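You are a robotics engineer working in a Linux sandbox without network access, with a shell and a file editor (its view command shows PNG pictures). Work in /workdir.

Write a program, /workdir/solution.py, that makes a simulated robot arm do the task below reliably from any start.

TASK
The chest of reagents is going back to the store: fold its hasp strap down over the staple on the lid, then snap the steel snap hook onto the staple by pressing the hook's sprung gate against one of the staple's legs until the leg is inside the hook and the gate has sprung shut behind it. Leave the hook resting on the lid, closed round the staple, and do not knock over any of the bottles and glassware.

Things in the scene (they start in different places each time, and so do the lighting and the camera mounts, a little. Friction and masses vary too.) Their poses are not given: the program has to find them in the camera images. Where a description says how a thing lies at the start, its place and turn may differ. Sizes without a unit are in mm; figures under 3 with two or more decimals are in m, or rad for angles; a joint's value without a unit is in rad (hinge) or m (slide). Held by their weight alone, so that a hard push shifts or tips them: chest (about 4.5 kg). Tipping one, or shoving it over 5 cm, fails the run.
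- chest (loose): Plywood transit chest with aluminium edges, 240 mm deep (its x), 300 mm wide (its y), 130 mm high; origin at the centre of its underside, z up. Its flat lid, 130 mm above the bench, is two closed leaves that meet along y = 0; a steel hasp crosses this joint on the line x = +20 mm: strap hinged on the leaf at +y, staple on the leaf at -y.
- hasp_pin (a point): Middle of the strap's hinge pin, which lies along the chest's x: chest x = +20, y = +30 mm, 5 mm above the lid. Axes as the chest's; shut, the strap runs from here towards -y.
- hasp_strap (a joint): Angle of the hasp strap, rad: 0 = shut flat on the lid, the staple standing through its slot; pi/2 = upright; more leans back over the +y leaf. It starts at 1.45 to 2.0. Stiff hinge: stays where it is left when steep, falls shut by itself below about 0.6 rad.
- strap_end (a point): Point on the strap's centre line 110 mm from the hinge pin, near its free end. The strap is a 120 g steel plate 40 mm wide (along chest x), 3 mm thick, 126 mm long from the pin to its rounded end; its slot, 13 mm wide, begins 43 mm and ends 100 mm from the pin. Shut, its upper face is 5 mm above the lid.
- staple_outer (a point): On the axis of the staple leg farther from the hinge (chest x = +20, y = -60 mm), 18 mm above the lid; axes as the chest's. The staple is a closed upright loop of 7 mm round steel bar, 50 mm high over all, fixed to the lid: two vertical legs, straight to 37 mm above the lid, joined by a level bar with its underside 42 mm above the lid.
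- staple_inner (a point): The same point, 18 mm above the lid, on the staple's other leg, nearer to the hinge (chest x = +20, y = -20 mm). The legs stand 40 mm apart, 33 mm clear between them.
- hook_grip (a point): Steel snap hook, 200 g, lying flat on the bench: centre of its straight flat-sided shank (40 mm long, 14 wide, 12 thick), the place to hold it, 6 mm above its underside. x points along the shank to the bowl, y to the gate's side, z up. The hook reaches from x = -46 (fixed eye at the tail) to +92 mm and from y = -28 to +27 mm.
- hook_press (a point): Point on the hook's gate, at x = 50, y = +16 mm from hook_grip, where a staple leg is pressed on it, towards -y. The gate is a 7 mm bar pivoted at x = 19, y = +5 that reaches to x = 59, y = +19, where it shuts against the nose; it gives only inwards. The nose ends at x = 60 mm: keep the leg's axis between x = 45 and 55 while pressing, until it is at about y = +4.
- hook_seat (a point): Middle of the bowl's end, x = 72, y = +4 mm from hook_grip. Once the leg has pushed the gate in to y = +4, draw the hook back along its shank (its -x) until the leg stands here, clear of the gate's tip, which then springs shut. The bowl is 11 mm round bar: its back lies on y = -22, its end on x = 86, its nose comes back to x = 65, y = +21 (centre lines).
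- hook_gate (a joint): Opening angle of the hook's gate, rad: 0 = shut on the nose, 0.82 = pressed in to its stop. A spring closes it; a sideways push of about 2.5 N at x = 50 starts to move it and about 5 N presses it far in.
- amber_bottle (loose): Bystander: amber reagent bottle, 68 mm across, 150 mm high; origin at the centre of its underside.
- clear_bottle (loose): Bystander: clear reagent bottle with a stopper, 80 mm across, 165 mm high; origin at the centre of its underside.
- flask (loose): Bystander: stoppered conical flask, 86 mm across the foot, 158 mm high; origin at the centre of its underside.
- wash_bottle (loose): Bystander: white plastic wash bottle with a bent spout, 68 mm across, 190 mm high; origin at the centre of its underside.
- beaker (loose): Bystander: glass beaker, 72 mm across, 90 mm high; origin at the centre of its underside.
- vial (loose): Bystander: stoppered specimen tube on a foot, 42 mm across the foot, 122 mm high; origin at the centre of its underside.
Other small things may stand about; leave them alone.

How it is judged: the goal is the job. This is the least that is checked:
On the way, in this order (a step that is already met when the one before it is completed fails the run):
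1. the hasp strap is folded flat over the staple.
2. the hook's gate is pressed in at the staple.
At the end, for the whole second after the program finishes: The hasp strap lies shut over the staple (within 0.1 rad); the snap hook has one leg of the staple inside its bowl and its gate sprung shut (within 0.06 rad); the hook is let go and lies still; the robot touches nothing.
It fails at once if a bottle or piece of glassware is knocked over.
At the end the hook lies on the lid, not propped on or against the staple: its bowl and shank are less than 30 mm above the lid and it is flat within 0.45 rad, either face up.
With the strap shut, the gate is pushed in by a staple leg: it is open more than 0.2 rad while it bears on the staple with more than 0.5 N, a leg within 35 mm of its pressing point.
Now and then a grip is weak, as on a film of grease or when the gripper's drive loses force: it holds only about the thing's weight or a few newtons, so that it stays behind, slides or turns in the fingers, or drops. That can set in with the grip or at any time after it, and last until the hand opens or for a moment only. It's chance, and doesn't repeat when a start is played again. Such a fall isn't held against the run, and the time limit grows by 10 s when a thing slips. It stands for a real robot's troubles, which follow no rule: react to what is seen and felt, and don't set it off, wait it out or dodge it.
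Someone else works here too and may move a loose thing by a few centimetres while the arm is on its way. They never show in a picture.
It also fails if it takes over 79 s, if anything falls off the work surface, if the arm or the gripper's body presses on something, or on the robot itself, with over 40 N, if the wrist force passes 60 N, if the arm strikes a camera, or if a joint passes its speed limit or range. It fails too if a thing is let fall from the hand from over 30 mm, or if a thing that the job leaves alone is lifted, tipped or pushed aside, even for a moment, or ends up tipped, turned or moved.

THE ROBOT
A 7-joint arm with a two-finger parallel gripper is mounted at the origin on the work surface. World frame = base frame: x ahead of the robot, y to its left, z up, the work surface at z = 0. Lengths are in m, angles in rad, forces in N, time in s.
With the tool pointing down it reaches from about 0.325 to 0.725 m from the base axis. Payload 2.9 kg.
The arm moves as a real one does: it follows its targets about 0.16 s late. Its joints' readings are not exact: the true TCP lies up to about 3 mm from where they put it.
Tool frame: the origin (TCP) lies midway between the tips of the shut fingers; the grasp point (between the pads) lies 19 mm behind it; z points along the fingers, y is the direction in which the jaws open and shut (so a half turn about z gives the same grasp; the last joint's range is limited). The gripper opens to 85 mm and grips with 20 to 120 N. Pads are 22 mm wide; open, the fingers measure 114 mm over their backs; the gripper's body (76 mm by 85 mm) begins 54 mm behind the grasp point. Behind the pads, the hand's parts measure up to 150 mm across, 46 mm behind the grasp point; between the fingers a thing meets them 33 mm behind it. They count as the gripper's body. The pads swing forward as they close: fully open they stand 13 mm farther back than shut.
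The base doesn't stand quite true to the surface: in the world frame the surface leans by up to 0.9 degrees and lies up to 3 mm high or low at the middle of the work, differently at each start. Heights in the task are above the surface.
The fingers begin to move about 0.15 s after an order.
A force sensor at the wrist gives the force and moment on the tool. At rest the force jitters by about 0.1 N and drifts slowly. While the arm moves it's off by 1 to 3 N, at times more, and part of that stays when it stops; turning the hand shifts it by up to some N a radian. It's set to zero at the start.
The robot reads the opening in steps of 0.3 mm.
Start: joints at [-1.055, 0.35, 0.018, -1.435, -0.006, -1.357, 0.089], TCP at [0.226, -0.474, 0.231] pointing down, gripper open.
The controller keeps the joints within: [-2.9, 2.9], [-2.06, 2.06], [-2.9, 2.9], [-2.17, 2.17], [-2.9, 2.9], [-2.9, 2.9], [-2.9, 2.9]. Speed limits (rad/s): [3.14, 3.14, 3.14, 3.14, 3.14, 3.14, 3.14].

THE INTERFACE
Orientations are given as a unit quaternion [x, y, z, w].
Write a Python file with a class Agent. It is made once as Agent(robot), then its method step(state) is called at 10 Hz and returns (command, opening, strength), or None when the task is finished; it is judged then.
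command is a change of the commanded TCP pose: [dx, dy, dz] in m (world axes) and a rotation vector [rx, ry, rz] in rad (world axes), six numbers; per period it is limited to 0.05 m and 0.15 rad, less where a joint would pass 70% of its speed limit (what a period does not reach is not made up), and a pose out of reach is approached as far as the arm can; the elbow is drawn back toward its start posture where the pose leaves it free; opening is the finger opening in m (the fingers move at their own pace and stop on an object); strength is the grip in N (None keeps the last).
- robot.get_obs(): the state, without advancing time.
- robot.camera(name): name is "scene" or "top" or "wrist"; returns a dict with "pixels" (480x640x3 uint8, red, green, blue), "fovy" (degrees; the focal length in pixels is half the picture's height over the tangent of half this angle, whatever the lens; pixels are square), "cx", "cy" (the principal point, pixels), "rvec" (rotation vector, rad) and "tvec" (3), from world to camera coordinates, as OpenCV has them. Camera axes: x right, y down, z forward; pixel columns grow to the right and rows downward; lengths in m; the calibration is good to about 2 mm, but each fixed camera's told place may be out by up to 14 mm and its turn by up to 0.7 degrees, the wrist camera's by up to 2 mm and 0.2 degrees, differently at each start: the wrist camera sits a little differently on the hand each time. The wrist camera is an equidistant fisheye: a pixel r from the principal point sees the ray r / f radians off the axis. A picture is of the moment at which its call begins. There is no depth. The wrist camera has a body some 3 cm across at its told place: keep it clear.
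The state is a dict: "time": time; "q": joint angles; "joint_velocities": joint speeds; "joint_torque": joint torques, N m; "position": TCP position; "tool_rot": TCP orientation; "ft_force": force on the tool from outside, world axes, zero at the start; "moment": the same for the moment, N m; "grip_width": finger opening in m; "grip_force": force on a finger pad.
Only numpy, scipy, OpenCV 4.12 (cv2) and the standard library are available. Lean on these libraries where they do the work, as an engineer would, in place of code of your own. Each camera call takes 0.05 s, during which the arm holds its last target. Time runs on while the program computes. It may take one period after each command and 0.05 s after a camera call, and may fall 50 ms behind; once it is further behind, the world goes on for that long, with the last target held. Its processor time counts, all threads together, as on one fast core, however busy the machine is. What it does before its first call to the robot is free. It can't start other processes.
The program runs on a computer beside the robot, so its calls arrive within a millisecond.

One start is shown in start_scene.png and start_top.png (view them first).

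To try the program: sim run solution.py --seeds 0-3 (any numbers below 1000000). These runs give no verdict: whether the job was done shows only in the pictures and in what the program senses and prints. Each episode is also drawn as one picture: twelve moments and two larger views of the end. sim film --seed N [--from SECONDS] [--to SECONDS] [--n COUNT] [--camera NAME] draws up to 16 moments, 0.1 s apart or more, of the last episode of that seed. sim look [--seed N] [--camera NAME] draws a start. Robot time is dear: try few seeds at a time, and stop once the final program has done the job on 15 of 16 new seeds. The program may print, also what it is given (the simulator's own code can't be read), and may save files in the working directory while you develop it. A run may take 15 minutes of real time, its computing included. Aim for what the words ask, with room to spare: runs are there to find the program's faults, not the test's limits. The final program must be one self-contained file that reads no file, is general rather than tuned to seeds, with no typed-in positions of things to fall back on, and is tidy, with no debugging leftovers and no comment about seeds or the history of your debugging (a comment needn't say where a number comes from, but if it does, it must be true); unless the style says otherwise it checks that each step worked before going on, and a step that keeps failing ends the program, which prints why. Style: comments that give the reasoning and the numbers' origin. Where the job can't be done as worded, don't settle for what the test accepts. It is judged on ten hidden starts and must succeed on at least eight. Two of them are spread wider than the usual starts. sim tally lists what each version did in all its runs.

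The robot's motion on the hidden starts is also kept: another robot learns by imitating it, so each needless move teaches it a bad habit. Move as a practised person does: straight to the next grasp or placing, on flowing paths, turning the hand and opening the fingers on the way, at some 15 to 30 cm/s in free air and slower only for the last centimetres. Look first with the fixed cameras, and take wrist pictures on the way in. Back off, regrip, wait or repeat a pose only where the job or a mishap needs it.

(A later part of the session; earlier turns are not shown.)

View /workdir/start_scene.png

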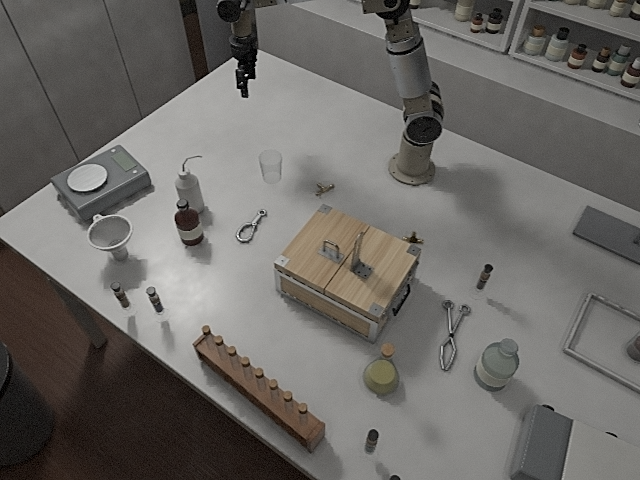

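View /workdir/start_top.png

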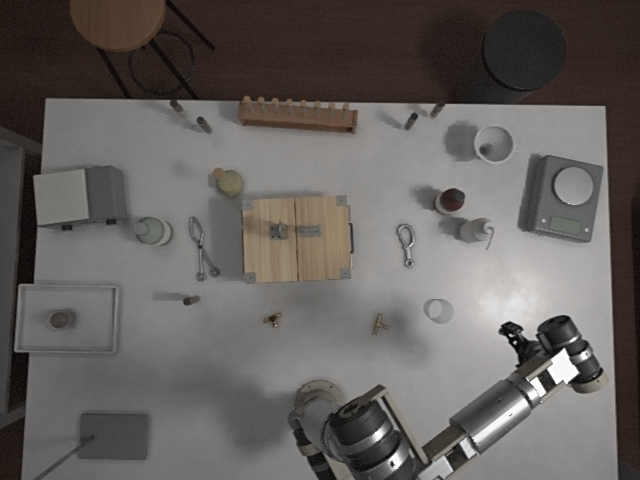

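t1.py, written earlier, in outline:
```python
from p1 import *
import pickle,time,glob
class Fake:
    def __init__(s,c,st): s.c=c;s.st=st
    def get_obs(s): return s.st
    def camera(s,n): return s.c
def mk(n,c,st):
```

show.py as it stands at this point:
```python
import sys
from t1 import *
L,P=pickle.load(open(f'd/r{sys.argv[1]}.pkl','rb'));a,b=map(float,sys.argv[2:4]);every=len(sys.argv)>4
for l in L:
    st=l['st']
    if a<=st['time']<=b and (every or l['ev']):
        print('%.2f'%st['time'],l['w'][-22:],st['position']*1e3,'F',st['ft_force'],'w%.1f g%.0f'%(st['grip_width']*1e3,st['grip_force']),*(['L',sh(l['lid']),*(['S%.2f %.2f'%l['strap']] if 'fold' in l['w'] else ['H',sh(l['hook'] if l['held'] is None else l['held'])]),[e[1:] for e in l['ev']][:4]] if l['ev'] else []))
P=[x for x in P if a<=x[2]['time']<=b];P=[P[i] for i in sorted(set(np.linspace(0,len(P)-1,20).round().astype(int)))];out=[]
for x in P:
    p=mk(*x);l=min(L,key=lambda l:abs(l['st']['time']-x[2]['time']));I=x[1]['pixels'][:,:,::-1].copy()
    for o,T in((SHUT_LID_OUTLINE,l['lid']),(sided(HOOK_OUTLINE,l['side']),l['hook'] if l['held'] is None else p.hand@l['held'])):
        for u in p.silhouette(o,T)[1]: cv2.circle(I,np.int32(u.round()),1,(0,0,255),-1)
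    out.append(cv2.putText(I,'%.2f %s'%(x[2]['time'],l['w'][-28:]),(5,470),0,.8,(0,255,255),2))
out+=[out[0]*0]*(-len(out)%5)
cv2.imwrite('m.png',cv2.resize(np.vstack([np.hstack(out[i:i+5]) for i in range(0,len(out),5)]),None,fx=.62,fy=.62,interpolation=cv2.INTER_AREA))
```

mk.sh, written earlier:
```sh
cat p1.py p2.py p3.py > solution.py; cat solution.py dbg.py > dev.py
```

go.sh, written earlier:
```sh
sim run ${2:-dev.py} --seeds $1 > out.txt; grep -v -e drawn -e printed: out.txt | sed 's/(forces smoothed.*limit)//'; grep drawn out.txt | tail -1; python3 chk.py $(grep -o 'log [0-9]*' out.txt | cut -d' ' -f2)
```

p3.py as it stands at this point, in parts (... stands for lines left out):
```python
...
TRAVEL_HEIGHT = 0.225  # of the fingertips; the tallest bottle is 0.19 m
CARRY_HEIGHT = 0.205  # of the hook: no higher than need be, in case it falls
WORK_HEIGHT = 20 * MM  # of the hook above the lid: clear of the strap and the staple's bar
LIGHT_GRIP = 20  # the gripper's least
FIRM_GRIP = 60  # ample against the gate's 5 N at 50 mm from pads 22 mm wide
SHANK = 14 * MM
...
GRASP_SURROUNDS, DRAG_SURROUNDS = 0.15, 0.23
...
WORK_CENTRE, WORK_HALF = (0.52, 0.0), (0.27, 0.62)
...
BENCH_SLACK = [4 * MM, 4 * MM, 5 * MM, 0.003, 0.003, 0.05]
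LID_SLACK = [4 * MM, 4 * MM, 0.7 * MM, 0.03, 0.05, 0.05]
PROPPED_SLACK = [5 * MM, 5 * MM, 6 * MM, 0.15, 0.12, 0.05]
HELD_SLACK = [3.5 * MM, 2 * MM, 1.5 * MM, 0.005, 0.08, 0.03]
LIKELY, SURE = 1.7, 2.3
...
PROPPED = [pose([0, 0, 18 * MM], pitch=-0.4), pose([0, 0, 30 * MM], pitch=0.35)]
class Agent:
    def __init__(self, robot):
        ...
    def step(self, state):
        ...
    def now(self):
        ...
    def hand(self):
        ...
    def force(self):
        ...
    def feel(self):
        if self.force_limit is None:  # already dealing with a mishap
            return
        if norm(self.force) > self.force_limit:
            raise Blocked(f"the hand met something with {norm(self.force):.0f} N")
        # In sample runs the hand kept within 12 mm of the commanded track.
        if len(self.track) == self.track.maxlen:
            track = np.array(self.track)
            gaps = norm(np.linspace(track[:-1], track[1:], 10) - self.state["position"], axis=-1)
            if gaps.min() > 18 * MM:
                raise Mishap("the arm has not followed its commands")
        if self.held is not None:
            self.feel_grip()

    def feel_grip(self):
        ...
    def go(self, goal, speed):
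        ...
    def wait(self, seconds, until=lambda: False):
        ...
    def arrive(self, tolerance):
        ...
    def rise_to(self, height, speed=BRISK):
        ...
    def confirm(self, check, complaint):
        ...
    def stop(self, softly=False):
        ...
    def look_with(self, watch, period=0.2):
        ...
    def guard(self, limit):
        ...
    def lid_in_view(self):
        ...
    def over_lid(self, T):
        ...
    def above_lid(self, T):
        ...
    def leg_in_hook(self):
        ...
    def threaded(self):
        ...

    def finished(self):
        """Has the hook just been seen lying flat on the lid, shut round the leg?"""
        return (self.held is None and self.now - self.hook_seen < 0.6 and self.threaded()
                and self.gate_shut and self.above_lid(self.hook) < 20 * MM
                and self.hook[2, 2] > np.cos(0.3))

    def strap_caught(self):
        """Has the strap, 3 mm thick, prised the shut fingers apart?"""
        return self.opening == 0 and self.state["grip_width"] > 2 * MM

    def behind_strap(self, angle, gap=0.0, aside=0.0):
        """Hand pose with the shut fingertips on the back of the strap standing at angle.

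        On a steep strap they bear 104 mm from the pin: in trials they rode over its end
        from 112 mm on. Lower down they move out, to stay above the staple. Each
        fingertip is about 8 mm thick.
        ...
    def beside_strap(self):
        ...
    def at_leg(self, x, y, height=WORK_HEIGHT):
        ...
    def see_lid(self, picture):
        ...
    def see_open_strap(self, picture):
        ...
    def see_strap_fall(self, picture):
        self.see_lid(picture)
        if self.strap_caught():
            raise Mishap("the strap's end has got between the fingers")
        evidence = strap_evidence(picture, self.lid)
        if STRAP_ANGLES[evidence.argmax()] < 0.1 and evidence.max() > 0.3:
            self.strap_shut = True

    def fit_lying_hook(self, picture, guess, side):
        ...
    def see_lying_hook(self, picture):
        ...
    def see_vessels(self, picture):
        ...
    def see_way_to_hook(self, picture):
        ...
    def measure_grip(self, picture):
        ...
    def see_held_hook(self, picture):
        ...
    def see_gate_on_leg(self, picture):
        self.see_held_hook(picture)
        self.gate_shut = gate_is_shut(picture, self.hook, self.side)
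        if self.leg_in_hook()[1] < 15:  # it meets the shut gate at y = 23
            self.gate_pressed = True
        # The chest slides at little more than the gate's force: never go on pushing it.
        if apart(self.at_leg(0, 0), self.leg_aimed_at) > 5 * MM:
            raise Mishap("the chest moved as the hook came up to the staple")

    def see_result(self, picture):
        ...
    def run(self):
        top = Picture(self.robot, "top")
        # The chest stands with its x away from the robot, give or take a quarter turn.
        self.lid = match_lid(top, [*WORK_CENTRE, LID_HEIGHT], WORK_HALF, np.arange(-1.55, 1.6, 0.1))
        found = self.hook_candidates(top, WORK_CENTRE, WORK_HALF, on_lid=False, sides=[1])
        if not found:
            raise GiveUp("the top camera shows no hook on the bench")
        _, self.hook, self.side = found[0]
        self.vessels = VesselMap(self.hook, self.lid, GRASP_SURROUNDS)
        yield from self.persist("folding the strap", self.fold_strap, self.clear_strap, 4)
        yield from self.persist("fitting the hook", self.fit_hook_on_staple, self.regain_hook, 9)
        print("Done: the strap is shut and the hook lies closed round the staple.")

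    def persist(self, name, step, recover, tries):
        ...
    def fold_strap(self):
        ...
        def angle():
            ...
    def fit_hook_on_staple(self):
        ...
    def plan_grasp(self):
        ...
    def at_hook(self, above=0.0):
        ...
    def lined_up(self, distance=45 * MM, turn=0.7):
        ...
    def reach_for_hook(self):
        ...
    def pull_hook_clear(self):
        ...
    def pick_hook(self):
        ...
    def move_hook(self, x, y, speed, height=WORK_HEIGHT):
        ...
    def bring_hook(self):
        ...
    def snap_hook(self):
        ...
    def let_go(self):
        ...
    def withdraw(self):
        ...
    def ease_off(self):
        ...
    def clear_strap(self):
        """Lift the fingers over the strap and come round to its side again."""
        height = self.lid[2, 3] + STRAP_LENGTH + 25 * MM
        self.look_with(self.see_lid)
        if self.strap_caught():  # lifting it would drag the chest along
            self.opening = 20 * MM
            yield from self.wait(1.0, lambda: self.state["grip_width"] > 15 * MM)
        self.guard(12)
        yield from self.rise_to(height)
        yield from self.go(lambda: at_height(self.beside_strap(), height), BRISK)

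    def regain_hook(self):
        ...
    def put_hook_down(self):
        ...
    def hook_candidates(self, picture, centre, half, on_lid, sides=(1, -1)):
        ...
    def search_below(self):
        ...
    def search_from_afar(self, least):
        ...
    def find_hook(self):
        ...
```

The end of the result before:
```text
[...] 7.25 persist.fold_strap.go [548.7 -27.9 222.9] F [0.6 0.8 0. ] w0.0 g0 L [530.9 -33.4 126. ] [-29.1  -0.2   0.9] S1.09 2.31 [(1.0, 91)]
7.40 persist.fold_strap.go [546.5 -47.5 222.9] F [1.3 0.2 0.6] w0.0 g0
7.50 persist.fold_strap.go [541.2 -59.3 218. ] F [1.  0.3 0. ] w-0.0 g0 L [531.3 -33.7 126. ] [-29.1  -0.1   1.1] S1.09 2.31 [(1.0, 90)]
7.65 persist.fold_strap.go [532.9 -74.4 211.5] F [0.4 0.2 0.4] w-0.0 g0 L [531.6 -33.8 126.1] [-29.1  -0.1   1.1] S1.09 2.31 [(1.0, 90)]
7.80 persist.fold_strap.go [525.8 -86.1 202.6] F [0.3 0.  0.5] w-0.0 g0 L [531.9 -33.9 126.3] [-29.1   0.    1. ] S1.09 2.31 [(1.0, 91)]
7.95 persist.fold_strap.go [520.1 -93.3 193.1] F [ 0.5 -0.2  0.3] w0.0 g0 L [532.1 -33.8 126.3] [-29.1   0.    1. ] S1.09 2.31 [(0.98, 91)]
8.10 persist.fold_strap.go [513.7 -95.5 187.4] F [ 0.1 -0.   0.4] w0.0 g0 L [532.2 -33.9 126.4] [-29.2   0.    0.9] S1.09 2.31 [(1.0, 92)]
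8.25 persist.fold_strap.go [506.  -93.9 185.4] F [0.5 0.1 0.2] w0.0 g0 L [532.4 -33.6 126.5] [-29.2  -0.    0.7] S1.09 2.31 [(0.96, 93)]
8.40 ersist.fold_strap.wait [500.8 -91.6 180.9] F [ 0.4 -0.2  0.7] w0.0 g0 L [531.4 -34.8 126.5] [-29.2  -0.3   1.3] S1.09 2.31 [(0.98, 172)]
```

```bash
cd /workdir && cat > shove.py <<'E'
import sys,subprocess
from t1 import *
L,P=pickle.load(open('d/r14778.pkl','rb'))
for s in range(int(sys.argv[1]),int(sys.argv[2])+1):
    f=subprocess.run(f'sim film --seed {s} --n 2 --camera top',shell=True,capture_output=True,text=True).stdout.split()[-1]
    I=cv2.imread(f);w=I.shape[1]//2;T=[]
    for J in (I[:,:w],I[:,w:]):
        p=mk('top',dict(P[0][1],pixels=cv2.resize(J,(640,480))[:,:,::-1].copy()),P[0][2])
        g=match_lid(p,T[0][:3,3],.12,angles(T[0])[0]+np.linspace(-.3,.3,13)) if T else match_lid(p,[.52,0,.13],(.27,.62),np.arange(-1.55,1.6,.1))
        T.append(fit_lid(p,LID_OUTLINE,g).pose)
    print(s,'chest moved %.0f mm'%(apart(*T)*1e3),end='; ')
E
awk 'length>100' solution.py; md5sum solution.py; sh go.sh 400-407 solution.py; python3 shove.py 400 407
```

```text
135b12c47417df71e4b5708ecf822fa3  solution.py
seed 400: ran (15.61 s, 0.06 s of it while the program computed)
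  peaks : {'wrist_N': 5.45, 'joint_speed': 0.38}
    Done: the strap is shut and the hook lies closed round the staple.
seed 401: ran (17.0 s, 0.05 s of it while the program computed)
  peaks : {'wrist_N': 4.22, 'joint_speed': 0.32}; upsets: ['chest was moved 19 mm at 11.5 s']
    11.6 s, fitting the hook: the chest moved as the hook came up to the staple.
    Done: the strap is shut and the hook lies closed round the staple.
seed 402: ran (16.75 s)
  peaks : {'wrist_N': 5.21, 'joint_speed': 0.32}; upsets: ['chest was moved 20 mm at 1.8 s']
    Done: the strap is shut and the hook lies closed round the staple.
seed 403: ran (10.21 s, 0.06 s of it while the program computed)
  peaks : {'wrist_N': 20.27, 'joint_speed': 0.21}; upsets: ['chest was moved 28 mm at 3.9 s']
    6.2 s, folding the strap: the strap did not fall shut.
    6.9 s, folding the strap: the hand met something with 19 N.
    8.3 s, folding the strap: the hand met something with 13 N.
    8.9 s, folding the strap: the hand met something with 16 N.
    Giving up: folding the strap failed 4 times.
seed 404: ran (15.95 s)
  peaks : {'wrist_N': 5.54, 'joint_speed': 0.38}; upsets: ['chest was moved 27 mm at 4.5 s']
    Done: the strap is shut and the hook lies closed round the staple.
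seed 405: ran (18.3 s)
  peaks : {'wrist_N': 4.74, 'joint_speed': 0.32}
    14.6 s, fitting the hook: the chest moved as the hook came up to the staple.
    Done: the strap is shut and the hook lies closed round the staple.
seed 406: ran (15.5 s)
  peaks : {'wrist_N': 4.39, 'joint_speed': 0.32}
    Done: the strap is shut and the hook lies closed round the staple.
seed 407: ran (15.76 s, 0.06 s of it while the program computed)
  peaks : {'wrist_N': 4.54, 'joint_speed': 0.49}
    Done: the strap is shut and the hook lies closed round the staple.
8 run
seed 407 drawn, picture: /workdir/pics/film_102_407.png
400 chest moved 0 mm; 401 chest moved 19 mm; 402 chest moved 19 mm; 403 chest moved 44 mm; 404 chest moved 26 mm; 405 chest moved 0 mm; 406 chest moved 0 mm; 407 chest moved 0 mm;
```

```bash
cd /workdir && a=$(sim film --seed 403 --from 3.6 --to 9.6 --n 16 --camera wrist | cut -d' ' -f2); cp $a m2.png; b=$(sim film --seed 403 --from 4.1 --to 6.5 --n 4 --camera scene| cut -d' ' -f2); python3 -c "
import cv2,sys,numpy as np
I=cv2.imread('$b');h,w=I.shape[0]//2,I.shape[1]//2
o=[cv2.resize(I[i*h+120:i*h+300,j*w+190:j*w+370],None,fx=4,fy=4,interpolation=cv2.INTER_CUBIC) for i in (0,1) for j in (0,1)]
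cv2.imwrite('m1.png',np.vstack([np.hstack(o[:2]),np.hstack(o[2:])]))"; sh go.sh 403,405; set -- $(grep -o 'log [0-9]*' out.txt | cut -d' ' -f2); python3 show.py $1 2.8 8 1 | cut -c1-150;  python3 show.py $2 12.5 16 | cut -c1-200
```

View /workdir/m2.png

View /workdir/m1.png

```text
seed 403: ran (10.3 s)
  peaks : {'wrist_N': 19.78, 'joint_speed': 0.18}; upsets: ['chest was moved 28 mm at 3.9 s']
    6.3 s, folding the strap: the strap did not fall shut.
    7.0 s, folding the strap: the hand met something with 20 N.
    8.4 s, folding the strap: the hand met something with 13 N.
    9.0 s, folding the strap: the hand met something with 15 N.
    Giving up: folding the strap failed 4 times.
    log 14872 cpu max 0.03 grasp None side 1 leg [263. 267.] z -113
seed 405: ran (18.65 s, 0.05 s of it while the program computed)
  peaks : {'wrist_N': 4.66, 'joint_speed': 0.29}
    14.8 s, fitting the hook: the chest moved as the hook came up to the staple.
    Done: the strap is shut and the hook lies closed round the staple.
    log 6929 cpu max 0.11 grasp [0.0, 0.0, 0.0, 51.78] side 1 leg [72.  8.] z 7
2 run
seed 405 drawn, picture: /workdir/pics/film_104_405.png
6929 kind 0 at [156.3 -50.7] moved [-1.  0.] {'fold_': 2, 'pick_': 2, 'bring': 5, 'snap_': 5, 'ease_': 3, 'let_g': 2, 'withd': 2, '': 1}
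2.80 persist.fold_strap.go [471.5 118.9 238.6] F [ 0.6 -0.7 -0.4] w0.0 g0
2.90 persist.fold_strap.go [472.3 134.6 237.6] F [ 0.1 -0.8 -0.4] w0.0 g0 L [528.5  75.  125.3] [10.7  0.7  0.8] S1.84 0.56 [(1.0, 115)]
3.05 persist.fold_strap.go [478.3 159.2 236.6] F [-0.5  0.5  0.4] w0.0 g0
3.15 persist.fold_strap.go [491.8 167.8 235.7] F [0.1 0.3 0.3] w0.0 g0 L [527.9  75.5 125.5] [10.6  0.6  0.7] S1.84 0.56 [(1.0, 99)]
3.30 persist.fold_strap.go [513.4 169.7 234.6] F [ 0.3 -0.6 -0.3] w0.0 g0
3.40 persist.fold_strap.go [523.8 167.7 234.1] F [ 1.   0.5 -0.5] w0.0 g0 L [528.2  75.9 125.1] [10.4  0.5  0.6] S1.84 0.56 [(0.99, 92)]
3.55 persist.fold_strap.go [532.8 153.5 233.3] F [-0.1  0.3  0.5] w-0.0 g0
3.65 persist.fold_strap.go [536.5 142.1 234.1] F [-0.6  0.7  0.5] w-0.0 g0 L [528.8  75.8 124.6] [10.4  0.4  0.5] S1.84 0.56 [(1.0, 89)]
3.80 persist.fold_strap.go [541.5 119.  234.1] F [-0.4  0.4  0.5] w-0.0 g0
3.90 persist.fold_strap.go [543.6 104.8 232.8] F [ 0.4  0.3 -0.2] w-0.0 g0 L [529.5  75.1 124.5] [10.5  0.3  0.9] S1.84 0.56 [(0.99, 90)]
4.05 persist.fold_strap.go [546.2  92.2 229.9] F [-3.2  1.5  3.1] w0.0 g109
4.15 persist.fold_strap.go [548.4  81.7 226.4] F [-6.3  1.9  1. ] w0.0 g115 L [543.2  99.5 124.5] [10.5  0.4  1. ] S1.84 0.56 [(0.05, 91), (1.0, 97)]
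4.30 persist.fold_strap.go [551.5  65.8 218.6] F [-7.6  4.3 -0.2] w0.0 g121
4.40 persist.fold_strap.go [553.8  55.9 212.2] F [-8.8  4.2  1.1] w0.0 g128 L [543.9  99.2 124.7] [10.7  0.5  1. ] S1.84 0.56 [(1.0, 98)]
4.55 ersist.fold_strap.wait [557.2  45.8 204. ] F [-11.1  -0.1   7.1] w0.0 g134 L [545.4  99.2 124.6] [10.9  0.5  0.8] S1.84 0.56 [(0.96, 97)]
4.70 ersist.fold_strap.wait [564.3  40.4 198.1] F [-7.7 -0.6  7.9] w0.0 g136 L [550.4  99.3 124.5] [12.4  0.5  0.7] S1.84 0.56 [(0.96, 96)]
4.85 .fold_strap.rise_to.go [569.3  36.  191.5] F [-7.8 -3.5  9.8] w0.0 g139 L [553.3 100.3 124.7] [13.3  0.5  0.6] S1.84 0.56 [(0.94, 95)]
5.00 .fold_strap.rise_to.go [571.5  32.3 186. ] F [-8.  -3.   7.6] w0.0 g138 L [554.3 100.7 124.7] [13.6  0.5  0.4] S1.84 0.56 [(0.95, 95)]
5.15 .fold_strap.rise_to.go [572.5  31.6 185.1] F [-9.3 -0.9  4.3] w0.0 g137 L [554.9 100.6 124.7] [13.8  0.5  0.5] S1.84 0.56 [(0.94, 95)]
5.30 old_strap.confirm.wait [574.7  34.7 189.2] F [-6.7 -0.3  4.4] w0.0 g135 L [557.1 100.6 124.6] [14.5  0.5  0.6] S1.84 0.56 [(0.95, 95)]
5.45 old_strap.confirm.wait [574.   39.4 195.1] F [-8.   0.4  2.8] w0.0 g132 L [557.3 100.6 124.5] [14.5  0.4  0.5] S1.84 0.56 [(0.93, 95)]
5.60 old_strap.confirm.wait [574.2  45.3 202.3] F [-5.8  6.5 -2.2] w0.0 g125 L [559.   99.8 124.4] [15.   0.3  0.6] S1.84 0.56 [(0.93, 96)]
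5.75 old_strap.confirm.wait [575.   48.3 208.4] F [-3.   8.2 -4.8] w0.0 g120 L [561.4  95.7 124.2] [15.5  0.4  0.8] S1.84 0.56 [(0.93, 97)]
5.90 old_strap.confirm.wait [575.7  47.6 211.4] F [-2.   7.5 -4. ] w0.0 g118 L [562.8  91.6 124.3] [15.7  0.2  0.5] S1.84 0.56 [(0.97, 96)]
6.05 old_strap.confirm.wait [575.6  48.  212.1] F [-2.   8.2 -5. ] w0.0 g118 L [563.1  90.5 124.2] [15.8  0.2  0.9] S1.84 0.56 [(0.96, 96)]
6.20 old_strap.confirm.wait [575.5  48.4 212.4] F [-2.   8.7 -5.8] w0.0 g117 L [563.1  90.5 124.2] [15.8  0.2  0.9] S1.84 0.56 [(0.97, 96)]
6.35 persist.ease_off.wait [575.4  48.8 212.7] F [-1.9  9.1 -6.4] w0.0 g117 L [563.1  90.6 124.2] [15.8  0.2  0.8] H [ 472.  -329.4    6. ] [24.  0.  
6.50 persist.ease_off.wait [575.2  49.3 213. ] F [-1.4  7.5 -4.5] w0.0 g117
6.60 persist.ease_off.wait [575.1  50.1 213.4] F [-1.9  3.9  0.6] w0.0 g118
6.70 clear_strap.rise_to.go [575.1  50.2 213.4] F [-2.3  3.2  2.8] w0.0 g119
6.80 clear_strap.rise_to.go [575.1  50.  213.3] F [-2.   3.7  2.6] w0.0 g119 L [563.1  90.9 124.2] [15.8  0.1  0.6] H [ 472.  -329.4    6. ] [24.  0. 
6.95 clear_strap.rise_to.go [574.9  50.7 213.8] F [-0.5  6.  -3.6] w0.0 g116
7.05 persist.ease_off.wait [573.6  54.9 217.5] F [ -2.1  12.2 -14.5] w0.0 g109
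7.15 persist.ease_off.wait [572.6  55.5 223.2] F [-3.4  6.7 -6.8] w0.0 g105
7.25 persist.ease_off.wait [574.   51.9 224. ] F [-3.3  1.5  3. ] w0.0 g108
7.35 t.ease_off.arrive.wait [574.7  50.  223. ] F [-5.7 -1.7 10.5] w0.0 g112
7.45 t.ease_off.arrive.wait [575.8  45.8 220.9] F [-3.5 -0.9  9.3] w0.0 g113
7.55 t.ease_off.arrive.wait [576.4  43.7 219.6] F [-2.5 -2.6 10.5] w-0.0 g113
7.65 t.ease_off.arrive.wait [576.4  43.6 219.5] F [-2.9 -2.7 12.4] w-0.0 g114
7.75 t.ease_off.arrive.wait [576.5  43.3 219.4] F [-2.  -3.  13.1] w-0.0 g114
7.85 t.ease_off.arrive.wait [576.5  43.1 219.2] F [-1.3 -3.2 13.7] w-0.0 g114
7.95 t.ease_off.arrive.wait [576.6  42.8 219.1] F [-0.7 -2.8 13.7] w-0.0 g115
12.70 snap_hook.move_hook.go [608.6 -41.9 180.5] F [-0.1  0.2 -2.2] w11.9 g60 L [623.5  66.9 125.4] [ 6.8 -0.6  0.6] H [ 3.4 -0.4  2. ] [ 0.1 -0.3  0. ] [(0.9, 157), (4.32, 69), (4.07, 14)]
12.85 snap_hook.move_hook.go [606.7 -42.1 164. ] F [ 0.4 -1.  -2.4] w11.9 g60 L [622.9  66.9 125.5] [ 6.7 -0.5  0.6] H [ 3.4 -0.7  1.6] [ 0.3 -0.6  0.1] [(0.9, 134), (4.04, 69), (3.62, 14)]
13.00 snap_hook.move_hook.go [604.6 -40.2 150.8] F [ 0.3 -0.1 -2.7] w11.9 g60 L [622.9  66.8 125.4] [ 6.8 -0.5  0.8] H [ 3.2 -0.5  1.7] [ 0.2 -1.2  0. ] [(0.94, 126), (3.9, 69), (2.49, 14)]
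13.15 snap_hook.move_hook.go [602.5 -37.3 145. ] F [-0.  -0.9 -2.1] w11.9 g60 L [622.8  67.2 125.8] [ 6.7 -0.4  0.8] H [ 3.2 -0.6  1.4] [ 0.3 -1.5  0.1] [(0.92, 125), (4.0, 69), (2.59, 14)]
13.30 snap_hook.move_hook.go [601.5 -25.1 142.5] F [-0.2  0.1 -2.9] w11.9 g60 L [622.7  66.9 125.7] [ 6.8 -0.5  1.2] H [ 3.4 -0.6  1.6] [ 0.2 -0.8  0.1] [(0.92, 126), (4.11, 69), (2.87, 14)]
13.45 snap_hook.move_hook.go [602.1 -15.  142.5] F [ 0.8 -1.1 -2.3] w11.9 g60 L [622.8  66.7 126.1] [ 6.8 -0.5  0.7] H [ 3.2 -0.4  1.9] [-0.5 -0.   0. ] [(0.92, 127), (3.96, 69), (2.58, 14)]
13.60 snap_hook.move_hook.go [600.2 -17.8 142.4] F [ 0.9  0.5 -2.4] w11.9 g60 L [622.4  65.6 126. ] [ 6.8 -0.4  0.9] H [ 3.2 -0.8  1.1] [ 0.5 -0.9  0. ] [(0.96, 127), (3.98, 69), (2.46, 14)]
13.75 snap_hook.move_hook.go [598.3 -14.9 141.4] F [ 1.8 -2.5 -1.4] w11.9 g60 L [622.5  66.6 125.8] [ 6.8 -0.5  0.9] H [ 3.2 -0.7  2.1] [-0.  -0.1  0. ] [(0.93, 125), (3.97, 69), (2.01, 14)]
13.90 snap_hook.move_hook.go [596.2  -7.6 140.4] F [ 0.4 -3.3 -3.1] w11.9 g60 L [622.5  66.7 126.3] [ 6.9 -0.6  0.8] H [ 3.1 -0.7  1.7] [-0.3 -0.5  0.1] [(0.9, 129), (3.7, 69), (0.05, 14)]
14.05 snap_hook.move_hook.go [594.6  -4.8 142.5] F [ 1.2 -3.4 -2.6] w11.9 g60 L [622.4  66.  126.2] [ 6.8 -0.4  0.7] H [ 3.1 -0.7  2.1] [-0.1 -0.6 -0. ] [(0.89, 131), (3.86, 69), (0.72, 14)]
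14.20 snap_hook.move_hook.go [590.4  -4.  143.5] F [ 1.3 -3.2 -2.1] w11.9 g60 L [622.2  66.2 126.3] [ 6.9 -0.6  0.8] H [ 3.2 -0.8  1.8] [ 0.  -1.1 -0. ] [(0.88, 130), (3.84, 69), (0.54, 14)]
14.35 snap_hook.move_hook.go [585.3  -4.  143.6] F [ 0.6 -3.1 -2.2] w11.9 g60 L [622.2  66.  126.3] [ 6.9 -0.7  0.8] H [ 3.2 -0.5  1.2] [-0.1 -1.6 -0. ] [(0.86, 130), (3.63, 69), (0.21, 14)]
14.50 .snap_hook.arrive.wait [579.   -1.4 142.7] F [ 0.3 -1.3 -2.3] w11.9 g60 L [622.8  66.1 126.1] [ 6.8 -0.7  1. ] H [ 3.4 -0.3  1.7] [0.1 0.2 0. ] [(0.92, 130), (3.07, 69), (2.73, 14)]
14.65 .snap_hook.arrive.wait [576.6   6.3 141.8] F [-0.4  2.  -2.5] w11.9 g60 L [622.5  65.8 126.1] [ 7.  -0.6  1. ] H [ 3.  -0.6  1.3] [ 0.3 -1.9  0.1] [(0.94, 134), (2.96, 69), (3.22, 14)]
14.80 persist.ease_off.wait [574.8  -0.7 138.6] F [-0.4 -0.2 -2.2] w11.9 g60 L [622.8  64.6 125.9] [ 6.8 -0.6  1. ] H [ 3.2 -0.2  2.2] [-0.1 -0.7  0.1] [(0.93, 126), (2.9, 69), (3.48, 14)]
15.15 snap_hook.move_hook.go [573.1  -0.8 138. ] F [ 0.3  0.2 -1.7] w11.9 g60 L [623.   65.7 126.5] [ 7.  -0.6  1. ] H [ 3.4 -0.3  2.6] [ 0.1 -0.4  0. ] [(0.95, 124), (2.93, 69)]
15.30 snap_hook.move_hook.go [574.2   2.  140.1] F [ 0.  -0.1 -2.3] w11.9 g60 L [622.8  65.5 126.3] [ 6.9 -0.6  1. ] H [ 3.1 -0.9  1.1] [ 0.8 -1.1  0.1] [(0.97, 127), (2.86, 69), (3.31, 14)]
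15.45 snap_hook.move_hook.go [574.7   2.  141. ] F [ 0.1 -0.5 -2.4] w11.9 g60 L [622.9  65.  126.3] [ 6.9 -0.6  1. ] H [ 2.6 -0.5  1.5] [-0.4  0.7  0. ] [(0.95, 129), (2.92, 69), (3.1, 14)]
15.60 .snap_hook.arrive.wait [574.8  -0.3 141.1] F [ 0.  -0.3 -2.2] w11.9 g60 L [622.8  65.2 126.2] [ 6.8 -0.5  1. ] H [ 3.2 -0.5  2.2] [ 0.4 -1.  -0. ] [(0.95, 127), (3.03, 69), (2.9, 14)]
15.75 .snap_hook.arrive.wait [575.1  -3.6 141.8] F [ 0.3 -0.5 -2.1] w11.9 g60 L [622.8  65.1 126. ] [ 6.7 -0.4  1. ] H [ 3.3 -0.7  1.7] [ 0.8 -1.9 -0. ] [(0.94, 125), (3.17, 69), (3.24, 14)]
15.90 .snap_hook.arrive.wait [576.2  -6.5 141.5] F [ 0.2 -0.3 -2.2] w11.9 g60 L [623.1  65.5 126. ] [ 6.8 -0.5  0.9] H [ 3.3 -0.8  1.4] [ 0.9 -2.1  0. ] [(0.92, 125), (3.23, 69), (2.97, 14)]
```

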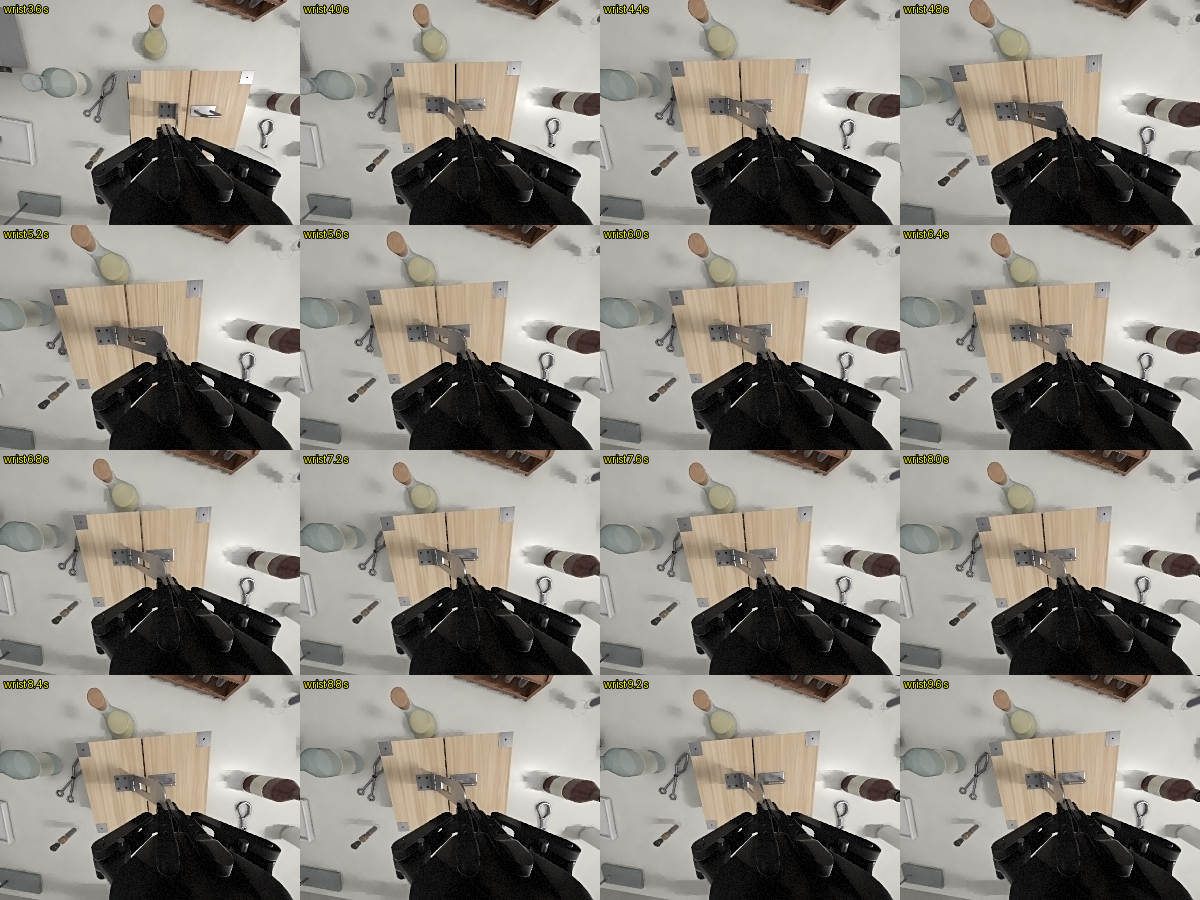

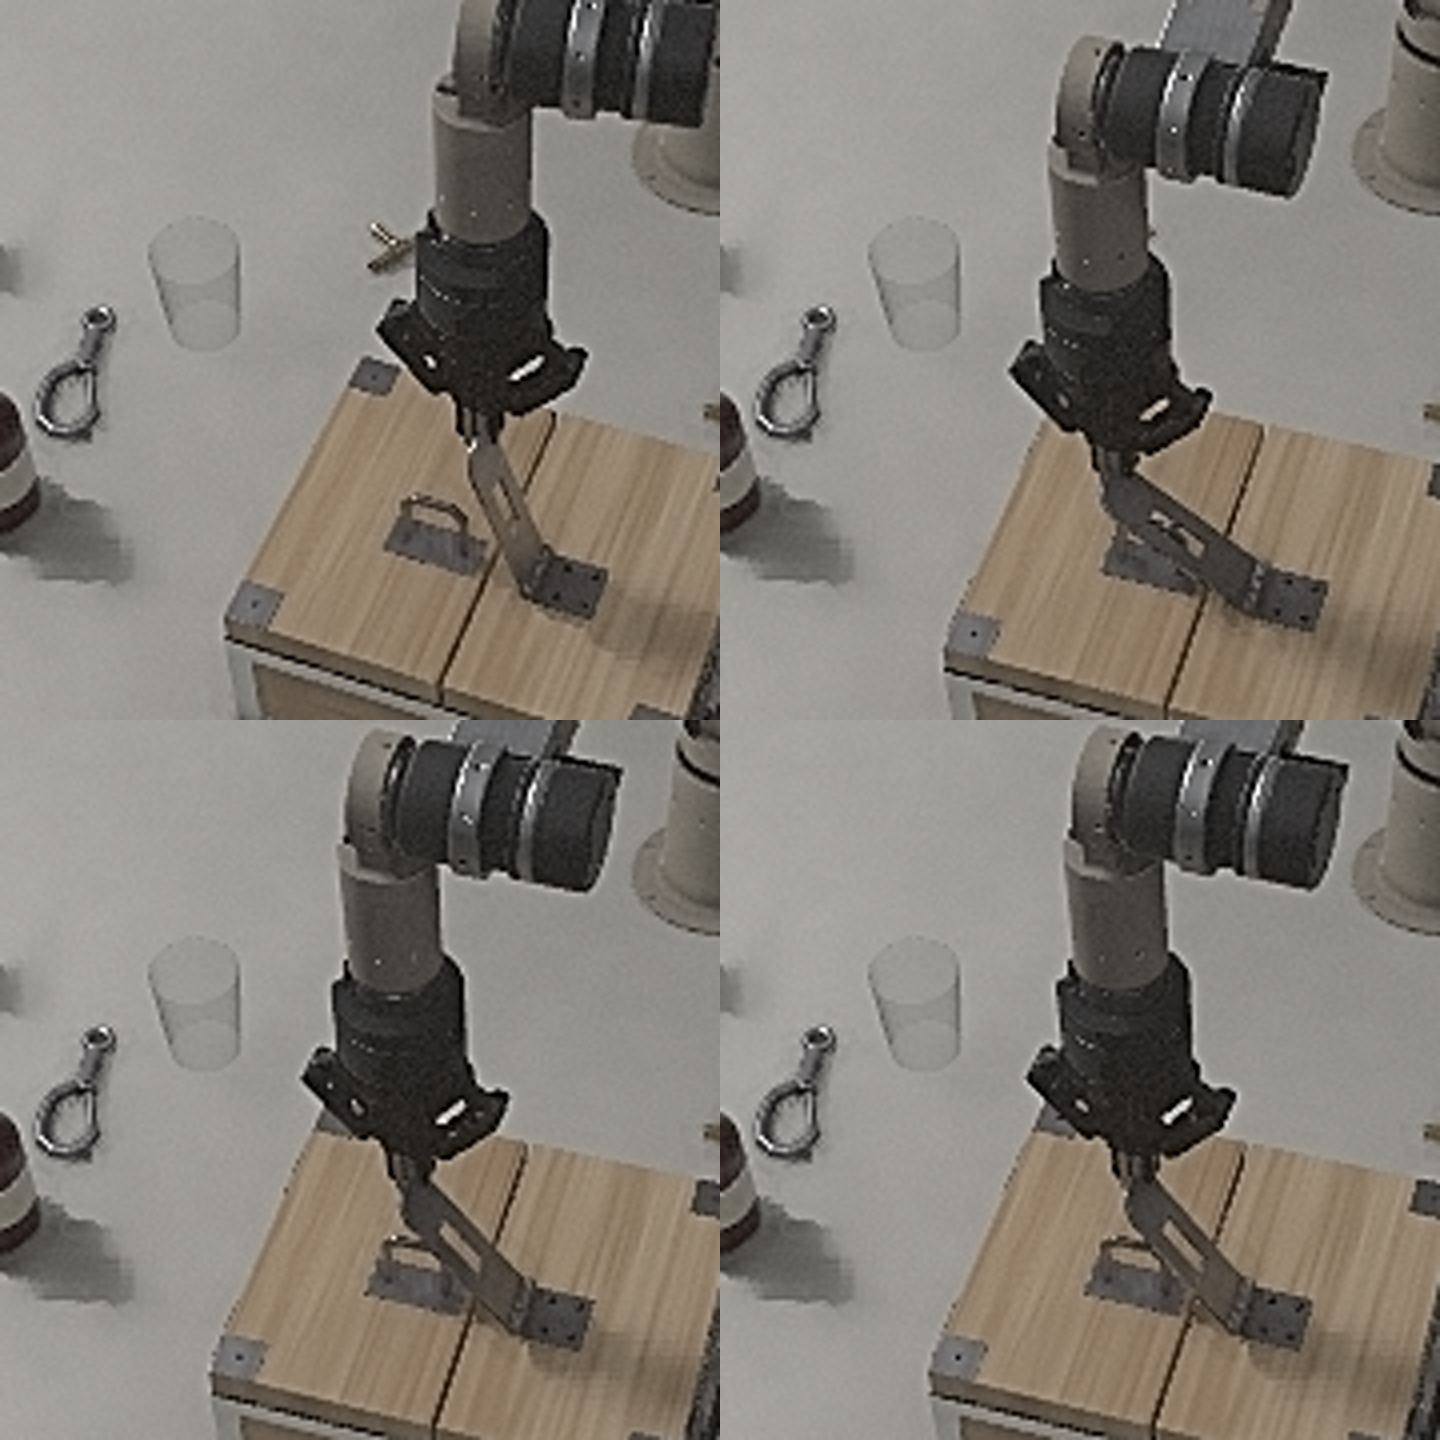

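```bash
cd /workdir && python3 - <<'E'
def rep(f,a,b):
    s=open(f).read(); assert s.count(a)==1,(f,a); open(f,'w').write(s.replace(a,b))
f='p3.py'
rep(f,'''        if self.strap_caught():
            raise Mishap("the strap's end has got between the fingers")
''','')
rep(f,'''    def strap_caught(self):
        """Has the strap, 3 mm thick, prised the shut fingers apart?"""
        return self.opening == 0 and self.state["grip_width"] > 2 * MM

''','')
rep(f,'''        if self.strap_caught():  # lifting it would drag the chest along
            self.opening = 20 * MM
            yield from self.wait(1.0, lambda: self.state["grip_width"] > 15 * MM)
        self.guard(12)
''','''        yield from self.wait(1.0, lambda: self.state["grip_width"] > self.opening - 3 * MM)
        self.guard(12)
''')
rep(f,'''            return
        if norm(self.force) > self.force_limit:''','''            return
        # Pushing the strap puts a few N on a pad. If the chest is moved meanwhile, the
        # strap's end can jam between the pads; let go, or the chest is dragged along.
        if not self.strap_shut and self.state["grip_force"] > 1.5 * LIGHT_GRIP:
            self.opening = 24 * MM
            raise Mishap("the strap has jammed between the fingers")
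        if norm(self.force) > self.force_limit:''')
rep(f,'''        if apart(self.at_leg(0, 0), self.leg_aimed_at) > 5 * MM:''','''        # Its estimate alone may wander by 5 mm as the camera comes down.
        if apart(self.at_leg(0, 0), self.leg_aimed_at) > 8 * MM:''')
rep(f,'self.clear_strap, 4)','self.clear_strap, 6)')
E
sh mk.sh; python3 - <<'E'
from t1 import *
print(sorted(round(max(l['st']['grip_force'] for l in pickle.load(open(f,'rb'))[0] if 'fold' in l['w'])) for f in glob.glob('d/r*.pkl')))
E
sh go.sh 403,314; set -- $(grep -o 'log [0-9]*' out.txt | cut -d' ' -f2); for k in $@; do python3 show.py $k 3.8 6.2 1 | cut -c1-150; done; python3 shove.py 403 403; python3 shove.py 314 314
```

```text
[0, 0, 0, 0, 0, 0, 0, 0, 0, 0, 0, 0, 0, 0, 0, 0, 0, 0, 0, 0, 0, 0, 0, 1, 1, 1, 1, 2, 6, 66, 139]
seed 403: ran (7.65 s)
  peaks : {'wrist_N': 10.44, 'joint_speed': 0.18}; upsets: ['chest was moved 28 mm at 3.9 s']
    4.0 s, folding the strap: the strap has jammed between the fingers.
    4.8 s, folding the strap: the strap has jammed between the fingers.
    5.2 s, folding the strap: the strap has jammed between the fingers.
    5.5 s, folding the strap: the strap has jammed between the fingers.
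    6.0 s, folding the strap: the strap has jammed between the fingers.
    6.3 s, folding the strap: the strap has jammed between the fingers.
    Giving up: folding the strap failed 6 times.
    log 14872 cpu max 0.02 grasp None side 1 leg [223. 283.] z -113
seed 314: ran (20.1 s)
  peaks : {'wrist_N': 15.6, 'joint_speed': 0.38}; upsets: ['chest was moved 18 mm at 3.9 s']
    3.9 s, folding the strap: the strap has jammed between the fingers.
    Done: the strap is shut and the hook lies closed round the staple.
    log 14778 cpu max 0.08 grasp [0.0, 0.0, 0.0, 130.05] side 1 leg [72.  9.] z 7
2 run
seed 403 drawn, picture: /workdir/pics/film_106_403.png
14778 {'fold_': 5, 'ease_': 15, 'clear': 1, 'pick_': 3, 'bring': 7, 'snap_': 4, 'let_g': 1, 'withd': 2, '': 1}
3.80 persist.fold_strap.go [541.5 119.  234.1] F [-0.4  0.4  0.5] w-0.0 g0
3.90 persist.fold_strap.go [543.6 104.8 232.8] F [ 0.4  0.3 -0.2] w-0.0 g0 L [529.5  75.1 124.5] [10.5  0.3  0.9] S1.84 0.56 [(0.99, 90)]
4.05 persist.ease_off.wait [546.2  92.2 229.9] F [-3.2  1.5  3.1] w0.0 g109
4.15 persist.ease_off.wait [547.8  83.9 227.3] F [-3.3  1.9 -2.6] w0.0 g111
4.25 persist.ease_off.wait [548.1  81.7 227.6] F [-1.8  0.4  4.8] w5.9 g109
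4.35 t.ease_off.arrive.wait [548.3  80.8 229.5] F [-3.  -2.1 10.3] w20.8 g108
4.45 t.ease_off.arrive.wait [547.8  83.  230.4] F [-2.8 -1.3  9.2] w24.1 g108
4.55 t.ease_off.arrive.wait [547.6  84.  230.7] F [-1.5 -0.6  6.2] w24.1 g107
4.65 clear_strap.rise_to.go [547.5  84.8 230.9] F [-1.2 -0.   5.5] w24.1 g107
4.75 persist.ease_off.wait [547.4  85.1 231. ] F [-1.2 -0.   5.1] w24.1 g107
4.85 persist.ease_off.wait [547.4  85.2 231. ] F [-1.   0.1  4. ] w24.1 g107
4.95 persist.ease_off.wait [547.4  85.4 231.1] F [-0.2  0.5  3.1] w24.1 g107
5.05 clear_strap.rise_to.go [547.3  86.4 231.3] F [-0.6  0.1  3.8] w24.1 g107
5.15 persist.ease_off.wait [547.1  87.6 231.6] F [-1.  -0.1  4.3] w24.1 g108
5.25 persist.ease_off.wait [547.   87.9 231.6] F [-0.5  0.2  3.8] w24.1 g108
5.35 persist.ease_off.wait [547.   88.1 231.7] F [-0.   0.2  3.5] w24.1 g108
5.45 clear_strap.rise_to.go [547.   88.6 231.8] F [-0.4 -0.1  3.7] w24.1 g108
5.55 persist.ease_off.wait [547.   88.8 231.8] F [-0.2  0.2  3.2] w24.1 g108
5.65 persist.ease_off.wait [546.9  89.3 231.9] F [0.  0.2 2.7] w24.1 g108
5.75 persist.ease_off.wait [546.9  89.4 231.9] F [0.3 0.3 2.4] w24.1 g108
5.85 clear_strap.rise_to.go [546.9  89.4 232. ] F [0.3 0.6 2.3] w24.1 g108
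5.95 persist.ease_off.wait [546.9  89.4 232. ] F [0.2 0.8 1.7] w24.1 g108
6.05 persist.ease_off.wait [546.9  89.4 232. ] F [0.3 0.7 0.9] w24.1 g108
6.15 persist.ease_off.wait [546.9  89.4 232. ] F [0.3 0.6 0.7] w24.1 g108
3.80 persist.fold_strap.go [553.6 -47.9 230.4] F [0.1 0.3 1. ] w-0.0 g0
3.90 persist.ease_off.wait [547.7 -58.2 226.3] F [2.2 3.5 2.6] w0.3 g66
4.00 persist.ease_off.wait [547.8 -58.1 226.1] F [ 5.4  9.7 10.7] w2.1 g134
4.10 persist.ease_off.wait [547.  -58.8 226.2] F [ 3.6 -1.4  2.5] w8.0 g2
4.20 clear_strap.rise_to.go [543.4 -61.2 226.4] F [ 0.1 -0.1  0.5] w22.6 g0
4.30 clear_strap.rise_to.go [544.8 -62.2 227.3] F [0.2 0.1 0.3] w24.1 g0 L [532.8 -30.2 125.9] [-28.9  -0.3   0.7] H [ 362.5 -348.2    6. ] [-12.   0.
4.45 persist.clear_strap.go [545.9 -61.6 228.5] F [ 0.5  0.1 -0.8] w24.1 g0
4.55 persist.clear_strap.go [546.9 -60.  234.9] F [ 0.3 -0.1 -0.3] w24.1 g0 L [532.8 -30.  125.9] [-28.9  -0.2   0.6] H [ 362.5 -348.2    6. ] [-12.  
4.70 persist.clear_strap.go [547.7 -57.1 247.9] F [ 0.6  0.1 -1. ] w24.1 g0
4.80 persist.clear_strap.go [544.4 -55.6 261.3] F [ 0.7 -0.7  0.8] w24.1 g0 L [532.5 -30.3 125.9] [-28.8   0.    1. ] H [ 362.5 -348.2    6. ] [-12.  
4.95 persist.fold_strap.go [536.9 -44.7 275.4] F [ 5.4 -0.4  0.6] w24.1 g0
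5.05 ersist.fold_strap.wait [524.6 -28.9 277.7] F [-0.8  0.2  0.6] w24.1 g0 L [532.3 -29.9 126.2] [-28.8   0.1   0.7] S1.12 0.26 [(1.0, 102)]
5.20 ersist.fold_strap.wait [509.6  -2.4 277.4] F [-0.1  2.1  1.6] w10.7 g0
5.30 ersist.fold_strap.wait [501.9   7.8 270.2] F [0.  0.6 1.4] w0.0 g0 L [531.7 -30.4 126.1] [-28.7   0.2   0.9] S1.12 0.62 [(1.0, 124)]
5.45 ersist.fold_strap.wait [494.5  15.1 253.6] F [0.2 1.3 0.8] w0.0 g0
5.55 ersist.fold_strap.wait [492.9  14.5 245.5] F [-0.   0.8 -0.6] w0.0 g0 L [531.7 -30.8 126.1] [-28.7   0.2   0.8] S1.12 1.00 [(0.98, 107)]
5.70 ersist.fold_strap.wait [492.3  12.8 240.3] F [0.2 0.1 0.2] w0.0 g0
5.80 ersist.fold_strap.wait [492.2  12.  238.3] F [0.  0.5 0.2] w0.0 g0 L [531.6 -30.9 126.1] [-28.7   0.1   0.8] S1.12 1.43 [(0.99, 103)]
5.95 persist.fold_strap.go [492.1  11.4 236.8] F [ 0.1 -0.   0.2] w0.0 g0
6.05 persist.fold_strap.go [491.9  11.2 236. ] F [ 0.1  0.1 -0.1] w0.0 g0 L [531.6 -30.9 126.1] [-28.7   0.1   0.8] S1.12 1.83 [(1.0, 102)]
6.20 persist.fold_strap.go [492.   11.  233.7] F [-0.5  0.4  0.4] w0.0 g0
403 chest moved 28 mm; 314 chest moved 18 mm;
```

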